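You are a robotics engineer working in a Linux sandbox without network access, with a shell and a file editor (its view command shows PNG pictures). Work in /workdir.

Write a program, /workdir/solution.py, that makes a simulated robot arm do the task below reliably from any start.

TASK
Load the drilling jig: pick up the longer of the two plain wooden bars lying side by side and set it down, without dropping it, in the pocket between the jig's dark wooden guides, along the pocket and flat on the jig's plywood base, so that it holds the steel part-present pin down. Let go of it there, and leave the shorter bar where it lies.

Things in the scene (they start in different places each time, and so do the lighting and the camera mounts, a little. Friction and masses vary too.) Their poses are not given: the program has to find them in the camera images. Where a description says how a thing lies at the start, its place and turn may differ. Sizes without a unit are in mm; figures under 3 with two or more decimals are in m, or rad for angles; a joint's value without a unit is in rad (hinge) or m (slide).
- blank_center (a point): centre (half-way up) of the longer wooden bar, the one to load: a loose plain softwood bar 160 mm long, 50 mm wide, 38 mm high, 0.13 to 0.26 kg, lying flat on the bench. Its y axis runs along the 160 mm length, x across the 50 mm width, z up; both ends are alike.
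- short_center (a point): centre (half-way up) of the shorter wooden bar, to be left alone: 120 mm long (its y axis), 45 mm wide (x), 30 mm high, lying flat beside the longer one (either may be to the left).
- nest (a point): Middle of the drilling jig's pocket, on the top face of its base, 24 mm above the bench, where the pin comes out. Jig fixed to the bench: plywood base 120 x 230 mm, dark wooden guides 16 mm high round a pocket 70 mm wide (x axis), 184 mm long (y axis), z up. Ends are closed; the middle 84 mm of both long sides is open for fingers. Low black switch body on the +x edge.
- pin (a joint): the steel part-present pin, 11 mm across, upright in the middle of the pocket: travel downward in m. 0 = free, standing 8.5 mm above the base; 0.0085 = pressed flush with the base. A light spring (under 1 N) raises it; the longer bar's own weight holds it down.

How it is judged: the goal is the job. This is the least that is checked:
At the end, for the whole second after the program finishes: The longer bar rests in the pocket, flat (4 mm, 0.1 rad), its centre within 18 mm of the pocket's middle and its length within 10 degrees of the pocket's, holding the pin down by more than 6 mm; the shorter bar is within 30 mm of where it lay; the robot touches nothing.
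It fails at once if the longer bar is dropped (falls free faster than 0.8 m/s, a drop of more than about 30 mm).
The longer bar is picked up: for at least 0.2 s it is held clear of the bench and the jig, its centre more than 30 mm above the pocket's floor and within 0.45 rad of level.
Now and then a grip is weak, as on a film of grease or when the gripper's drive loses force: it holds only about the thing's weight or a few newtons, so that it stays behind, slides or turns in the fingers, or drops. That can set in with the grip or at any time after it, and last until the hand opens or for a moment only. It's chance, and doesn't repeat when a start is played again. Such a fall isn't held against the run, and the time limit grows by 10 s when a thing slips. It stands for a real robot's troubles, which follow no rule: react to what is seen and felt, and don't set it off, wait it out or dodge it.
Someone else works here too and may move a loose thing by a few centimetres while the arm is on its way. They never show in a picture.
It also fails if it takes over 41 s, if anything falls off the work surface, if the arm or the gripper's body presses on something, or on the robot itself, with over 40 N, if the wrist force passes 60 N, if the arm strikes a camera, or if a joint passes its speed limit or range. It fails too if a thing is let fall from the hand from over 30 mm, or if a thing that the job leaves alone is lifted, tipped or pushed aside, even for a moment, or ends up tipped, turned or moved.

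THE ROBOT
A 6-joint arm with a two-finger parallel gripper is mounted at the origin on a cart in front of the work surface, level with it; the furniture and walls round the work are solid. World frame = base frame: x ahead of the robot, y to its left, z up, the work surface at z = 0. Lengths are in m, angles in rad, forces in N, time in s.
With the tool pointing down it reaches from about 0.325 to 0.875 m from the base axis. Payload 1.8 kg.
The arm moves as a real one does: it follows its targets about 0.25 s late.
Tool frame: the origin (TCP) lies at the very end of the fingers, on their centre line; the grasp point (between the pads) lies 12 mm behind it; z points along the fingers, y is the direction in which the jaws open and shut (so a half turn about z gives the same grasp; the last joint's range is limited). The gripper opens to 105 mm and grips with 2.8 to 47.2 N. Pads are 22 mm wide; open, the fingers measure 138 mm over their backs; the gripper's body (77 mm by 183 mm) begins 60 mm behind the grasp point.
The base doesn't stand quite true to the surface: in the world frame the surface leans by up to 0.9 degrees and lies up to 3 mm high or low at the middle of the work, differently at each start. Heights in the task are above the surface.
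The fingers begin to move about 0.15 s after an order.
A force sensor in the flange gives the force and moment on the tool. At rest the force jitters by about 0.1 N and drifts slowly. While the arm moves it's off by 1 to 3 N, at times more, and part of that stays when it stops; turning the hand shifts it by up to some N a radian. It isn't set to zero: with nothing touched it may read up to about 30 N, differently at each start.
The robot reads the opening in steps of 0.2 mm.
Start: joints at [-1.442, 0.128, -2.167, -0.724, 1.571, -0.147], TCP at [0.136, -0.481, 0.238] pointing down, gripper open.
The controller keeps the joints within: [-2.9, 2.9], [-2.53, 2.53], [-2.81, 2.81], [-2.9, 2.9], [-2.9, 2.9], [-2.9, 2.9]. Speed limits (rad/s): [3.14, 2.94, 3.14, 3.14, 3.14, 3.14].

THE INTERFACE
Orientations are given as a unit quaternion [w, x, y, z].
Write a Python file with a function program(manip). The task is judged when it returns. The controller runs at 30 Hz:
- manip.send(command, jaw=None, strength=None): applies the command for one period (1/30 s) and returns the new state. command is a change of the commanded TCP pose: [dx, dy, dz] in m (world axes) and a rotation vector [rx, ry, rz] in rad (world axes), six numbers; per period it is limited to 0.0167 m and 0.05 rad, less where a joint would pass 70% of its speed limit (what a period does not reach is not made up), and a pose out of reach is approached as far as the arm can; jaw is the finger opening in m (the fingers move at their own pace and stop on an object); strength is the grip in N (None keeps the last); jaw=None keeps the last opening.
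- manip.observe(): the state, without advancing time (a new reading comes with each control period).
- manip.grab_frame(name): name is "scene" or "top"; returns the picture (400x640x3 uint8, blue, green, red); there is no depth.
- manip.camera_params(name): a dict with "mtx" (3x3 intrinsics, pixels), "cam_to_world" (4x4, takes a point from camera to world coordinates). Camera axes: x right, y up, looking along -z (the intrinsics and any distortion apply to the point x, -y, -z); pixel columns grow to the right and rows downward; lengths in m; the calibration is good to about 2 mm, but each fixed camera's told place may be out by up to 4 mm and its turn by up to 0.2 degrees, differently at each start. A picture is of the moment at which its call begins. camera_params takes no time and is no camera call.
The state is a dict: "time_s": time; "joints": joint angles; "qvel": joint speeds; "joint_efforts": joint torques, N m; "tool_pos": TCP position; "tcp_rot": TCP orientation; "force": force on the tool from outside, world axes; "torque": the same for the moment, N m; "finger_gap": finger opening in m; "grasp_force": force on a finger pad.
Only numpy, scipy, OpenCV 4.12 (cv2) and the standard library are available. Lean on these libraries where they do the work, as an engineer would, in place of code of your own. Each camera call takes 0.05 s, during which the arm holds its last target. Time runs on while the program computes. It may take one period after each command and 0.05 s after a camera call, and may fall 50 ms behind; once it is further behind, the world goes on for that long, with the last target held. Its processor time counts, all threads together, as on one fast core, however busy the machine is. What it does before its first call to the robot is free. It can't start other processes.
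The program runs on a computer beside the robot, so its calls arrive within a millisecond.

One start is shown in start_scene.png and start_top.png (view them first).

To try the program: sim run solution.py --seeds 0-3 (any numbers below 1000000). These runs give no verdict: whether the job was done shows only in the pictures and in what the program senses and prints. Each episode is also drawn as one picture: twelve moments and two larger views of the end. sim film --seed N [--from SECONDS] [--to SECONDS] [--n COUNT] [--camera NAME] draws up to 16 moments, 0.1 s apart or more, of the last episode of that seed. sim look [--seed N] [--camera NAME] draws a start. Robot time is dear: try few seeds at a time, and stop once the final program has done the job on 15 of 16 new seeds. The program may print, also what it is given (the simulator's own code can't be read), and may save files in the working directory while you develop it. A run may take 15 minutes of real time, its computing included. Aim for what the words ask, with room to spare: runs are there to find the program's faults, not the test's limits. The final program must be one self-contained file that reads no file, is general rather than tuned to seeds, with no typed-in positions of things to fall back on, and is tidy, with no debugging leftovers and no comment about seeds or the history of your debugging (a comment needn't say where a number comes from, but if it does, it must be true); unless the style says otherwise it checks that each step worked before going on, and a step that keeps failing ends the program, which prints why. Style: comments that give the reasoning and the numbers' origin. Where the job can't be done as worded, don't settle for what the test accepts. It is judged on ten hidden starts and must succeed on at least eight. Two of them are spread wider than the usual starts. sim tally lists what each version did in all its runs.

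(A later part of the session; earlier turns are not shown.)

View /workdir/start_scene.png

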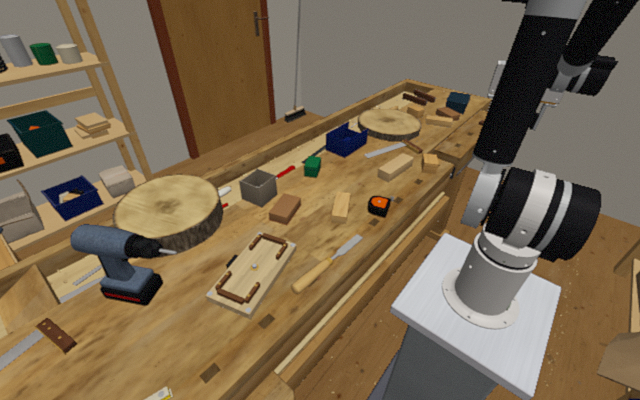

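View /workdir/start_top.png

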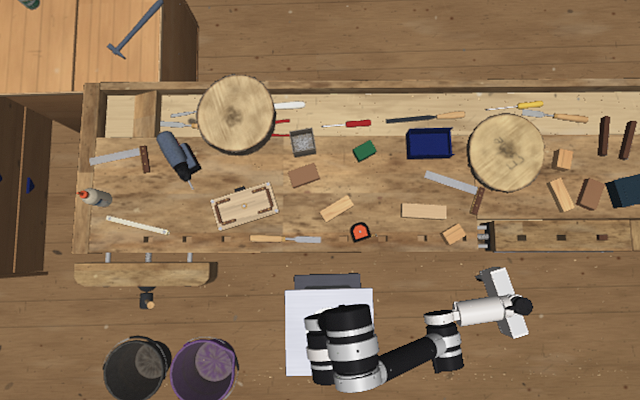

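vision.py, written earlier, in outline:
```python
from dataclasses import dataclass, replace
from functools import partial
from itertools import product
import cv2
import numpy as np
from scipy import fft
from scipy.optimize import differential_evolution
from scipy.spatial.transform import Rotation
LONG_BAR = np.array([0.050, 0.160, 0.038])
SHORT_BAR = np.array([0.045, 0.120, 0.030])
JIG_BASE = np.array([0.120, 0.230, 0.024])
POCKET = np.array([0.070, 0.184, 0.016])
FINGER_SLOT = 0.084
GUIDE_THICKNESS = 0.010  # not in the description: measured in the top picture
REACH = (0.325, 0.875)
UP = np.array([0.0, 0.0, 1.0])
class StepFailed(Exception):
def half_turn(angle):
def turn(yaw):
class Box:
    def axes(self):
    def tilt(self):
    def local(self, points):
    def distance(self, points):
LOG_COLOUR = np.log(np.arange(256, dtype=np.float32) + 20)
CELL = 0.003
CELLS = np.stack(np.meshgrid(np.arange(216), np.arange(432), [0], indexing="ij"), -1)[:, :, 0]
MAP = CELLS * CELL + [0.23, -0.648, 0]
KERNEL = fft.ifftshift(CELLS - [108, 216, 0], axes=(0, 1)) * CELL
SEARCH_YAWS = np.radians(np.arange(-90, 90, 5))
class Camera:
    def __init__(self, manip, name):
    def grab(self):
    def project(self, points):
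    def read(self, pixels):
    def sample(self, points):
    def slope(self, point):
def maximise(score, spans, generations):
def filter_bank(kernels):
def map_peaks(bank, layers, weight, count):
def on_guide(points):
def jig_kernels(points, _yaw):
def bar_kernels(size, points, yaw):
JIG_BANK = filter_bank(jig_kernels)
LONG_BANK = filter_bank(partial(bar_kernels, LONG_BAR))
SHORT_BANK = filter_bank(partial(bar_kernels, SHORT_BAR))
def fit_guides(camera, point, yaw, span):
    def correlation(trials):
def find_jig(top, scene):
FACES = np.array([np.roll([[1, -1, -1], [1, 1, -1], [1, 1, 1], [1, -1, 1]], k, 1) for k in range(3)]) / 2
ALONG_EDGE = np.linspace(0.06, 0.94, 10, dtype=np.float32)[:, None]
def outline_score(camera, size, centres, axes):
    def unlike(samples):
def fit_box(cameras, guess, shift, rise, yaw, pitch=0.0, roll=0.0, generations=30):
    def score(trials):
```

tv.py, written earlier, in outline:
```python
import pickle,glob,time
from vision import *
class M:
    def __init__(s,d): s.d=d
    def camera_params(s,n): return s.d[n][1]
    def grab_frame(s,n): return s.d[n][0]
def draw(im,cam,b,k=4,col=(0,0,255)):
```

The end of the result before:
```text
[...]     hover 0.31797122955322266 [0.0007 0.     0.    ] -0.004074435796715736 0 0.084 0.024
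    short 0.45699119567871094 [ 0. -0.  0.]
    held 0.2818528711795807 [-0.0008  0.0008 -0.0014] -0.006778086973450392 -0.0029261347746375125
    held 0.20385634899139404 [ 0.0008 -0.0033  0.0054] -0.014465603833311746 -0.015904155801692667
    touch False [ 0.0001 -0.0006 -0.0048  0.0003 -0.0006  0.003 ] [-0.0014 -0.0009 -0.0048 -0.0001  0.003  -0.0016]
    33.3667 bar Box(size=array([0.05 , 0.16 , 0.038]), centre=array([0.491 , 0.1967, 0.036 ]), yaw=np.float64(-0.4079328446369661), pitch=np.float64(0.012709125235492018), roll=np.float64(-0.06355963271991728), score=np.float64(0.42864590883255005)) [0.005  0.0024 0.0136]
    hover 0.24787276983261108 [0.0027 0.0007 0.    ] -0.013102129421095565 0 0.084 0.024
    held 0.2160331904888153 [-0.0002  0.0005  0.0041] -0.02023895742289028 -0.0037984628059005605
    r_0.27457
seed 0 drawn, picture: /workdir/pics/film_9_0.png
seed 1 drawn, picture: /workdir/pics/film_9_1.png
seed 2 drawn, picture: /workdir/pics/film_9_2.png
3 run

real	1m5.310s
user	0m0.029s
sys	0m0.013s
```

```bash
cd /workdir; cat > show.py <<'E'
import pickle,sys,cv2,numpy as np
from vision import *
from tv import M
import matplotlib
E
cat > show.py <<'E'
import pickle,sys,cv2,numpy as np
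from vision import *
rows=[]
for name in sys.argv[1:]:
    d=pickle.load(open(f'data/r_{name}.pkl','rb'))
    class M:
        def camera_params(s,n): return d['cp'][n]
    for cn in('top','scene'):
        c=Camera(M(),cn);row=[]
        for n,st,f in d['frames']:
            if n==cn and st['tool_pos'][2]<.2:
                row.append(cv2.resize(cv2.getRectSubPix(f,(120,120),tuple(map(float,c.project(np.array(st['tool_pos']))))),(320,320),interpolation=cv2.INTER_CUBIC))
        rows.append(np.hstack((row+[np.zeros((320,320,3),'uint8')]*6)[:6]))
cv2.imwrite('m.png',np.vstack(rows))
E
python3 show.py 0.29241 0.31371 0.27457
cat > lg.py <<'E'
import pickle,sys,numpy as np
np.set_printoptions(precision=3,suppress=True,linewidth=200)
d=pickle.load(open(f'data/r_{sys.argv[1]}.pkl','rb'));L=d['log'];f0=np.array(L[0]['force']);p=np.array(d['frames'][0][1]['tool_pos'],float)
for i,s in enumerate(L):
    p=p+s['cmd'][:3]
    if float(sys.argv[2])<s['time_s']<float(sys.argv[3]) and i%int(sys.argv[4])==0: print('%.2f'%s['time_s'],np.array(s['tool_pos'])*1000//.1/10,np.round((p-s['tool_pos'])*1000,1),np.round(s['force']-f0,1),np.round(s['torque'],2),'%.1f %.1f %.3f'%(s['finger_gap']*1000,s['grasp_force'],np.abs(s['qvel']).max()))
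E
python3 lg.py 0.31371 0 20 4
```

View /workdir/m.png

View /workdir/pics/film_9_0.png

```text
1.02 [ 136.  -480.6  237.5] [ 0.  0. -0.] [0. 0. 0.] [0.03 0.   0.01] 105.4 0.0 0.002
1.16 [ 136.  -480.6  237.5] [ 3.6  1.9 -1.2] [-0.1 -0.1  0.3] [0.02 0.01 0.03] 104.7 0.0 0.001
1.29 [ 136.5 -480.5  237.5] [26.8 14.2 -9. ] [-0.5  0.2  0.9] [-0.01  0.06  0.02] 87.4 0.0 0.227
1.43 [ 148.6 -478.8  239.1] [ 58.4  35.4 -25.1] [-0.1 -0.2  0.6] [-0.02  0.09  0.02] 84.3 0.0 0.756
1.56 [ 177.8 -465.3  231.5] [ 76.4  46.7 -33. ] [-1.7 -0.5  0.9] [-0.01  0.04  0.02] 84.1 0.0 1.270
1.69 [ 218.7 -445.6  218.2] [ 82.8  51.9 -35.4] [-1.7 -1.   0.4] [0.01 0.05 0.02] 84.1 0.0 1.541
1.82 [ 264.2 -423.1  203.3] [ 84.5  54.2 -36.2] [-1.5 -0.1  1.6] [0.01 0.01 0.01] 84.1 0.0 1.648
1.96 [ 310.6 -398.   186.8] [ 84.9  53.7 -35.1] [-2.1 -1.4  0.7] [-0.01 -0.02  0.01] 84.1 0.0 1.677
2.09 [ 355.2 -370.4  168. ] [ 75.9  44.7 -28.1] [-2.3 -0.9 -0.2] [ 0.02 -0.02  0.02] 84.1 0.0 1.594
2.23 [ 396.6 -348.   153.6] [ 46.1  28.5 -17.6] [-1.   0.2  0.1] [ 0.02 -0.05  0.02] 84.1 0.0 1.193
2.36 [ 423.  -332.   143.3] [20.3 12.8 -7.4] [-3.2 -0.8  0.5] [ 0.04 -0.05  0.03] 84.1 0.0 0.628
2.49 [ 435.  -324.7  139.3] [ 8.3  5.4 -3.4] [-3.8 -0.4  0.1] [ 0.02 -0.02  0.02] 84.1 0.0 0.267
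2.62 [ 439.9 -322.4  138.7] [ 3.4  3.1 -2.8] [-4.2 -0.7  0.3] [0.01 0.01 0.03] 84.1 0.0 0.102
2.76 [ 441.9 -321.1  138.1] [ 1.4  1.9 -2.2] [-4.4 -1.2  0.5] [0.01 0.01 0.01] 84.1 0.0 0.038
2.89 [ 442.7 -320.4  137.4] [ 0.6  1.2 -1.5] [-4.4 -1.2  0.6] [0.   0.   0.01] 84.1 0.0 0.013
3.02 [ 443.1 -320.1  137.1] [ 0.2  0.8 -5. ] [-4.2 -1.5  0.7] [0.   0.02 0.04] 84.1 0.0 0.012
3.16 [ 444.1 -320.7  136.3] [ -0.8   1.4 -28.7] [-4.  -1.2  0.6] [0.02 0.   0.04] 84.1 0.0 0.163
3.29 [ 447.7 -323.9  128.1] [ -4.4   4.7 -54.3] [-3.5 -0.3  1.1] [-0.01  0.    0.05] 84.1 0.0 0.495
3.42 [ 448.5 -324.7  103.1] [ -5.2   5.4 -41.7] [-3.1 -0.4  0.7] [-0.    0.01  0.01] 84.1 0.0 0.570
3.56 [ 446.8 -323.1   78.1] [ -3.5   3.8 -17.2] [-4.3 -1.2 -0.5] [-0.01  0.01  0.03] 84.1 0.0 0.352
3.69 [ 445.7 -322.    67.4] [-2.4  2.7 -6.5] [-4.1 -1.3 -0.3] [0.02 0.01 0.04] 84.1 0.0 0.147
3.83 [ 445.  -321.4   65.3] [-1.7  2.1 -4.4] [-3.9 -0.7 -0. ] [0.01 0.02 0.03] 84.1 0.0 0.057
3.96 [ 444.5 -320.9   64.4] [-1.3  1.7 -3.5] [-4.1 -0.8  0.6] [-0.01  0.02  0.04] 84.1 0.0 0.018
4.19 [ 443.7 -320.1   62.5] [-0.4  0.9 -1.9] [-4.  -1.2  0.5] [-0.    0.01  0.04] 84.1 0.0 0.007
4.33 [ 443.6 -320.1   62.1] [-0.4  0.8 -8. ] [-4.1 -1.   0.5] [-0.01 -0.    0.03] 84.1 0.0 0.033
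4.46 [ 443.8 -320.2   59.4] [ -0.5   1.  -13.2] [-4.  -1.4  1.2] [-0.02  0.01  0.03] 84.1 0.0 0.110
4.59 [ 443.4 -319.9   52.6] [ -0.2   0.6 -14.2] [-4.  -1.2  0.8] [0.   0.01 0.01] 84.1 0.0 0.165
4.72 [ 442.9 -319.4   44.5] [  0.4   0.1 -14. ] [-3.7 -1.1  0.8] [-0.01  0.01  0.04] 84.1 0.0 0.170
4.86 [ 442.3 -318.8   36.5] [  0.9  -0.4 -13.8] [-3.7 -0.9  0.7] [-0.01  0.01  0.04] 84.1 0.0 0.171
4.99 [ 441.6 -318.2   28.4] [  1.6  -1.1 -13.6] [-4.1 -1.5  1. ] [-0.01  0.02  0.04] 84.1 0.0 0.173
5.12 [ 441.  -317.6   20.3] [ 2.3 -1.7 -8.4] [-3.7 -1.   1. ] [0.01 0.03 0.02] 84.1 0.0 0.170
5.26 [ 441.9 -318.4   14.9] [ 1.4 -0.8 -3. ] [-4.1 -0.5  0.2] [-0.01 -0.    0.03] 84.1 0.0 0.089
5.39 [ 442.6 -319.1   13.3] [ 0.6 -0.1 -1.4] [-4.2 -0.9  0.4] [-0.03  0.01  0.02] 84.1 0.0 0.031
5.53 [ 443.1 -319.8   13.4] [ 0.1  0.6 -1.5] [-3.8 -1.1  0.7] [-0.01  0.    0.03] 84.1 0.0 0.010
5.66 [ 443.3 -320.    13.3] [-0.   0.7 -1.4] [-4.5 -0.8  0.8] [-0.   -0.    0.02] 83.4 0.0 0.006
5.79 [ 443.3 -319.9   13. ] [-0.   0.7 -1.1] [-4.3 -1.1  0.5] [-0.01  0.02  0.03] 63.3 0.0 0.004
5.92 [ 443.4 -320.    13.1] [-0.1  0.8 -1.2] [-4.3 -0.8  1.5] [0.02 0.04 0.04] 49.9 29.9 0.001
6.06 [ 443.4 -320.    13. ] [-0.1  0.8 -1. ] [-4.5 -0.8  2.3] [0.1  0.1  0.02] 49.9 29.9 0.001
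6.19 [ 443.4 -320.    13. ] [-0.1  0.8  8.8] [-4.3 -0.7  2.7] [0.09 0.11 0.02] 49.9 29.9 0.002
6.33 [ 443.1 -319.8   13.9] [ 0.2  0.5 27.2] [-4.3 -0.8 -2.3] [0.01 0.03 0.03] 49.9 29.9 0.211
6.46 [ 444.3 -320.9   27. ] [-1.   1.7 33.6] [-4.1 -1.  -2.6] [0.02 0.01 0.04] 49.9 29.9 0.397
6.59 [ 446.7 -323.2   47.8] [-3.4  3.9 32.4] [-4.  -1.2 -1.8] [ 0.01 -0.    0.02] 49.9 29.9 0.417
6.72 [ 447.1 -323.6   67. ] [-3.9  4.3 29.9] [-3.9 -1.9 -1.1] [0.02 0.   0.04] 49.9 29.9 0.420
6.86 [ 446.6 -323.1   84.9] [-3.4  3.9 14.7] [-3.5 -0.2 -1.4] [0.03 0.   0.03] 49.9 29.9 0.344
6.99 [ 445.9 -322.4   96.2] [-2.6  3.2  3.4] [-3.7 -0.9 -1.3] [0.   0.01 0.02] 49.9 29.9 0.178
7.12 [ 444.9 -321.5   99.2] [-1.7  2.2  0.4] [-4.1 -1.  -1.1] [0.01 0.01 0.02] 49.9 29.9 0.071
7.26 [ 444.4 -321.    99.8] [-1.1  1.7 -0.1] [-4.1 -1.2 -1.8] [0.02 0.01 0.03] 49.9 29.9 0.027
7.39 [ 443.5 -320.1   99.7] [-0.2  0.9 -0.1] [-4.  -1.5 -1.5] [0.02 0.01 0.03] 49.9 29.9 0.014
7.62 [ 443.3 -320.   100.4] [ 0.6  5.  -0.7] [-3.7 -0.8 -1.6] [ 0.01 -0.01  0.02] 49.9 29.9 0.004
7.76 [ 443.2 -317.5   99.9] [ 4.9 30.1 -0.3] [-3.7 -2.7 -0.6] [-0.06  0.01  0.04] 49.9 29.9 0.072
7.89 [ 444.2 -301.9   98.2] [11.5 65.6  1.4] [-4.1 -2.5 -1.9] [-0.12  0.03  0.05] 49.9 29.9 0.293
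8.03 [ 450.4 -268.6   98.8] [13.6 87.5  0.9] [-4.4 -0.8 -1. ] [-0.08  0.01  0.01] 49.9 29.9 0.535
8.16 [ 458.6 -222.1   99.2] [13.7 96.3  0.4] [-2.  -2.  -1.9] [-0.03 -0.    0.03] 49.9 29.9 0.691
8.29 [ 467.3 -170.1   99.5] [13.4 99.6  0.1] [-3.7 -0.9 -0.4] [-0.03 -0.    0.02] 49.9 29.9 0.777
8.43 [ 475.7 -116.2   99.6] [ 13.3 101.    0. ] [-2.1 -1.7 -1.1] [-0.01 -0.    0.03] 49.9 29.9 0.826
8.56 [483.9 -61.7  99.7] [ 13.4 101.8  -0. ] [-1.5 -1.  -1.7] [-0.01 -0.05  0.02] 49.9 29.9 0.850
8.69 [489.7  -6.7 100.7] [ 15.9 102.   -1.1] [-1.9 -1.1 -2.4] [0.04 0.03 0.01] 49.9 29.9 0.851
8.82 [499.2  47.7 103.8] [ 14.7 102.9  -4.2] [-0.5 -2.  -1.3] [0.02 0.   0.01] 49.9 29.9 0.831
8.96 [507.5 102.3 103.8] [ 14.8 103.5  -4.2] [-1.1 -0.5 -1.5] [0.02 0.02 0.03] 49.9 29.9 0.792
9.09 [515.7 157.1 103.7] [14.2 99.8 -4. ] [-0.5 -0.5 -2. ] [ 0.01 -0.01  0.01] 49.9 29.9 0.739
9.22 [523.4 210.2 103.6] [10.7 74.3 -4. ] [ 2.  1. -1.] [ 0.12 -0.02  0.01] 49.9 29.9 0.621
9.36 [528.1 251.9 103. ] [ 6.6 36.9 -3.4] [ 0.7  0.5 -1.4] [ 0.14 -0.03  0.02] 49.9 29.9 0.419
9.49 [530.1 274.4 102.5] [ 4.7 14.4 -2.9] [ 0.6  1.7 -1.9] [0.12 0.   0.  ] 49.9 29.9 0.223
9.62 [532.7 283.1 102.2] [ 2.   5.7 -2.6] [ 1.   0.4 -0.7] [ 0.05 -0.02  0.02] 49.9 29.9 0.104
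9.76 [534.  285.9 101.3] [ 0.8  2.9 -1.7] [ 0.6  0.5 -1. ] [ 0.02 -0.01  0.03] 49.9 29.9 0.042
9.89 [534.5 287.  100.9] [ 0.2  1.7 -1.2] [ 0.9  0.3 -1.3] [0.02 0.01 0.01] 49.9 29.9 0.017
10.12 [534.8 287.9 100.7] [-0.   0.9 -4.6] [ 0.8  0.5 -0.8] [0.03 0.   0.  ] 49.9 29.9 0.004
10.26 [534.2 287.9  98.7] [  0.5   0.9 -15.3] [ 1.4  0.7 -0.2] [ 0.02 -0.    0.  ] 49.9 29.9 0.068
10.39 [534.9 288.3  91.9] [ -0.2   0.5 -21.5] [ 1.1  0.7 -0.7] [ 0.02 -0.01  0.02] 49.9 29.9 0.225
10.53 [536.1 288.8  81.2] [ -1.4   0.  -20.2] [ 0.5  0.4 -1.1] [0.01 0.01 0.02] 49.9 29.9 0.238
10.66 [536.5 288.9  70.1] [-1.8 -0.1 -9.4] [ 0.9  0.7 -1. ] [ 0.   -0.    0.01] 49.9 29.9 0.163
10.79 [536.1 288.7  64.4] [-1.4  0.  -3.8] [ 1.2  0.9 -0.9] [ 0.01 -0.01  0.02] 49.9 29.9 0.068
10.93 [535.6 288.6  63.1] [-0.9  0.2 -2.5] [ 1.3  0.8 -1. ] [ 0.02 -0.02  0.01] 49.9 29.9 0.029
11.06 [535.5 288.5  62.8] [-0.7  0.3 -2.4] [ 1.2  1.  -1. ] [0.01 0.02 0.02] 49.9 29.9 0.008
11.19 [535.2 288.4  62.2] [-0.5  0.4 -4.2] [ 1.2  1.  -0.8] [ 0.01 -0.01  0.03] 49.9 29.9 0.017
11.32 [535.1 288.4  60.8] [-0.4  0.4 -5.4] [ 1.4  0.8 -0.9] [ 0.01 -0.01  0.02] 49.9 29.9 0.036
11.46 [534.9 288.3  58.3] [-0.2  0.5 -5.5] [ 1.1  0.8 -0.7] [0.01 0.   0.02] 49.9 29.9 0.047
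11.59 [534.8 288.2  55.6] [-0.1  0.6 -5.4] [ 0.8  0.6 -1. ] [ 0.02 -0.01  0.01] 49.9 29.9 0.049
11.72 [534.7 288.2  53. ] [-0.   0.6 -5.5] [ 1.   0.5 -0.9] [ 0.02 -0.    0.02] 49.9 29.9 0.047
11.86 [534.7 288.2  50.4] [ 0.1  0.6 -5.5] [ 0.9  0.6 -0.7] [0.02 0.01 0.02] 49.9 29.9 0.049
11.99 [534.6 288.1  47.8] [ 0.2  0.7 -5.4] [ 1.5  0.2 -0.8] [0.03 0.01 0.01] 49.9 29.9 0.050
12.12 [534.4 288.1  45. ] [ 0.3  0.7 -5.3] [ 1.5  0.6 -1.2] [ 0.02 -0.    0.02] 49.9 29.9 0.049
12.26 [534.3 288.   42.4] [ 0.5  0.8 -5.3] [ 1.   1.3 -0.3] [ 0.02 -0.02  0.01] 49.9 29.9 0.050
12.39 [534.1 288.   39.7] [ 0.6  0.8 -5.2] [ 1.5  0.5 -0.6] [ 0.03 -0.01  0.02] 49.9 29.9 0.050
12.53 [533.9 287.9  36.9] [ 0.9  0.9 -5. ] [1.1 0.8 0.2] [ 0.01 -0.01  0.01] 49.9 29.9 0.050
12.66 [534.5 288.2  35.4] [-0.4 -0.2 -0. ] [-4.7 -1.  17.9] [-0.2   1.55  0.02] 49.9 30.0 0.096
12.79 [535.1 288.4  35.4] [-1.  -0.5 -0.1] [-4.7 -0.9 20.1] [-0.28  1.68  0.02] 49.9 30.1 0.002
12.93 [535.1 288.4  35.4] [-1.  -0.5 -0.1] [-4.7 -1.4 20.1] [-0.27  1.68  0.01] 49.9 30.1 0.001
13.06 [535.  288.3  35.2] [-0.9 -0.4  0.2] [2.3 1.7 1.3] [ 0.09 -0.17  0.02] 50.6 0.1 0.030
13.19 [534.9 288.1  35. ] [-0.8 -0.1  0.4] [0.6 0.7 0.4] [0.02 0.03 0.  ] 64.2 0.0 0.015
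13.32 [534.  287.6  34. ] [0.1 0.4 1.3] [1.5 1.1 0.2] [ 0.01 -0.    0.03] 65.9 0.0 0.023
13.46 [533.7 287.4  33.9] [0.4 0.6 2.3] [1.6 1.  0.7] [0.02 0.   0.01] 66.1 0.0 0.017
13.59 [534.  287.5  35.6] [ 0.1  0.5 16.1] [1.3 0.4 0.1] [ 0.04  0.   -0.  ] 66.1 0.0 0.060
13.72 [533.8 287.4  42.5] [ 0.3  0.7 39.4] [ 0.9  0.9 -1.5] [ 0.02 -0.    0.  ] 66.1 0.0 0.270
13.86 [534.4 287.6  62.6] [-0.3  0.5 40.2] [ 1.3  1.  -1.3] [ 0.04 -0.01  0.02] 66.1 0.0 0.451
13.99 [534.5 287.7  86.5] [-0.4  0.4 18.8] [2.  0.5 0.6] [ 0.03 -0.    0.03] 66.1 0.0 0.368
14.12 [533.6 287.3  99.9] [0.5 0.8 5.5] [1.3 1.  0.6] [0.03 0.01 0.01] 66.1 0.0 0.167
14.26 [532.  286.7 102. ] [2.1 1.4 3.4] [ 0.8  0.3 -0. ] [0.   0.04 0.02] 66.1 0.0 0.069
14.39 [532.7 287.  103.2] [1.3 1.1 2.2] [ 1.   0.7 -0.2] [ 0.03 -0.01  0.01] 66.1 0.0 0.023
14.53 [533.4 287.2 104.5] [0.7 0.8 0.8] [ 0.6  1.1 -0.3] [ 0.03 -0.    0.02] 66.1 0.0 0.014
14.66 [533.7 287.3 105.5] [-1.1 -6.9  2.1] [ 0.9  1.  -0.4] [0.02 0.01 0.03] 66.1 0.0 0.011
14.79 [534.3 287.5 108.7] [ -8.  -39.5   8.6] [1.9 1.8 0.6] [ 0.14 -0.04  0.  ] 66.1 0.0 0.122
14.93 [528.6 270.7 112. ] [-11.8 -72.3  20.1] [ 1.1  1.5 -0.3] [0.1  0.01 0.02] 66.1 0.0 0.413
15.06 [522.7 234.7 122.5] [-15.9 -87.7  24.9] [1.8 2.2 0.2] [ 0.08 -0.01  0.01] 66.1 0.0 0.516
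15.19 [516.4 189.2 137.9] [-19.4 -93.5  24.8] [ 0.7  0.9 -1.2] [0.04 0.   0.02] 66.1 0.0 0.626
15.32 [510.2 139.9 155.3] [-23.1 -95.4  22.7] [ 1.4  1.  -0.4] [0.02 0.01 0.  ] 66.1 0.0 0.704
15.46 [501.1  88.8 170.5] [-23.8 -95.6  22.7] [0.8 1.  0.3] [ 0.01 -0.02  0.  ] 66.1 0.0 0.760
15.59 [491.7  37.3 185.9] [-24.1 -93.8  22.1] [ 0.4  1.2 -0.1] [0.04 0.01 0.01] 66.1 0.0 0.799
15.72 [482.4 -13.2 201. ] [-21.  -75.7  16.6] [ 0.9  0.9 -0.4] [-0.01  0.   -0.  ] 66.1 0.0 0.772
15.86 [472.9 -55.1 213.1] [-13.  -41.4   6.9] [0.2 0.2 0.6] [-0.05  0.02  0.01] 66.1 0.0 0.555
15.99 [465.  -79.1 218.3] [ -5.1 -17.5   1.6] [1.  0.  0.5] [-0.03  0.    0.02] 66.1 0.0 0.268
16.12 [460.8 -89.4 219. ] [-0.8 -7.3  1. ] [ 0.9  0.8 -0. ] [-0.01  0.    0.01] 66.1 0.0 0.112
16.26 [459.2 -93.7 218.7] [ 0.7 -2.9  1.3] [1.  1.3 0.3] [0.   0.01 0.03] 66.1 0.0 0.047
16.39 [459.7 -95.7 219.8] [ 0.2 -0.9  0.2] [1.  1.1 0.1] [ 0.02 -0.    0.02] 66.1 0.0 0.020
```

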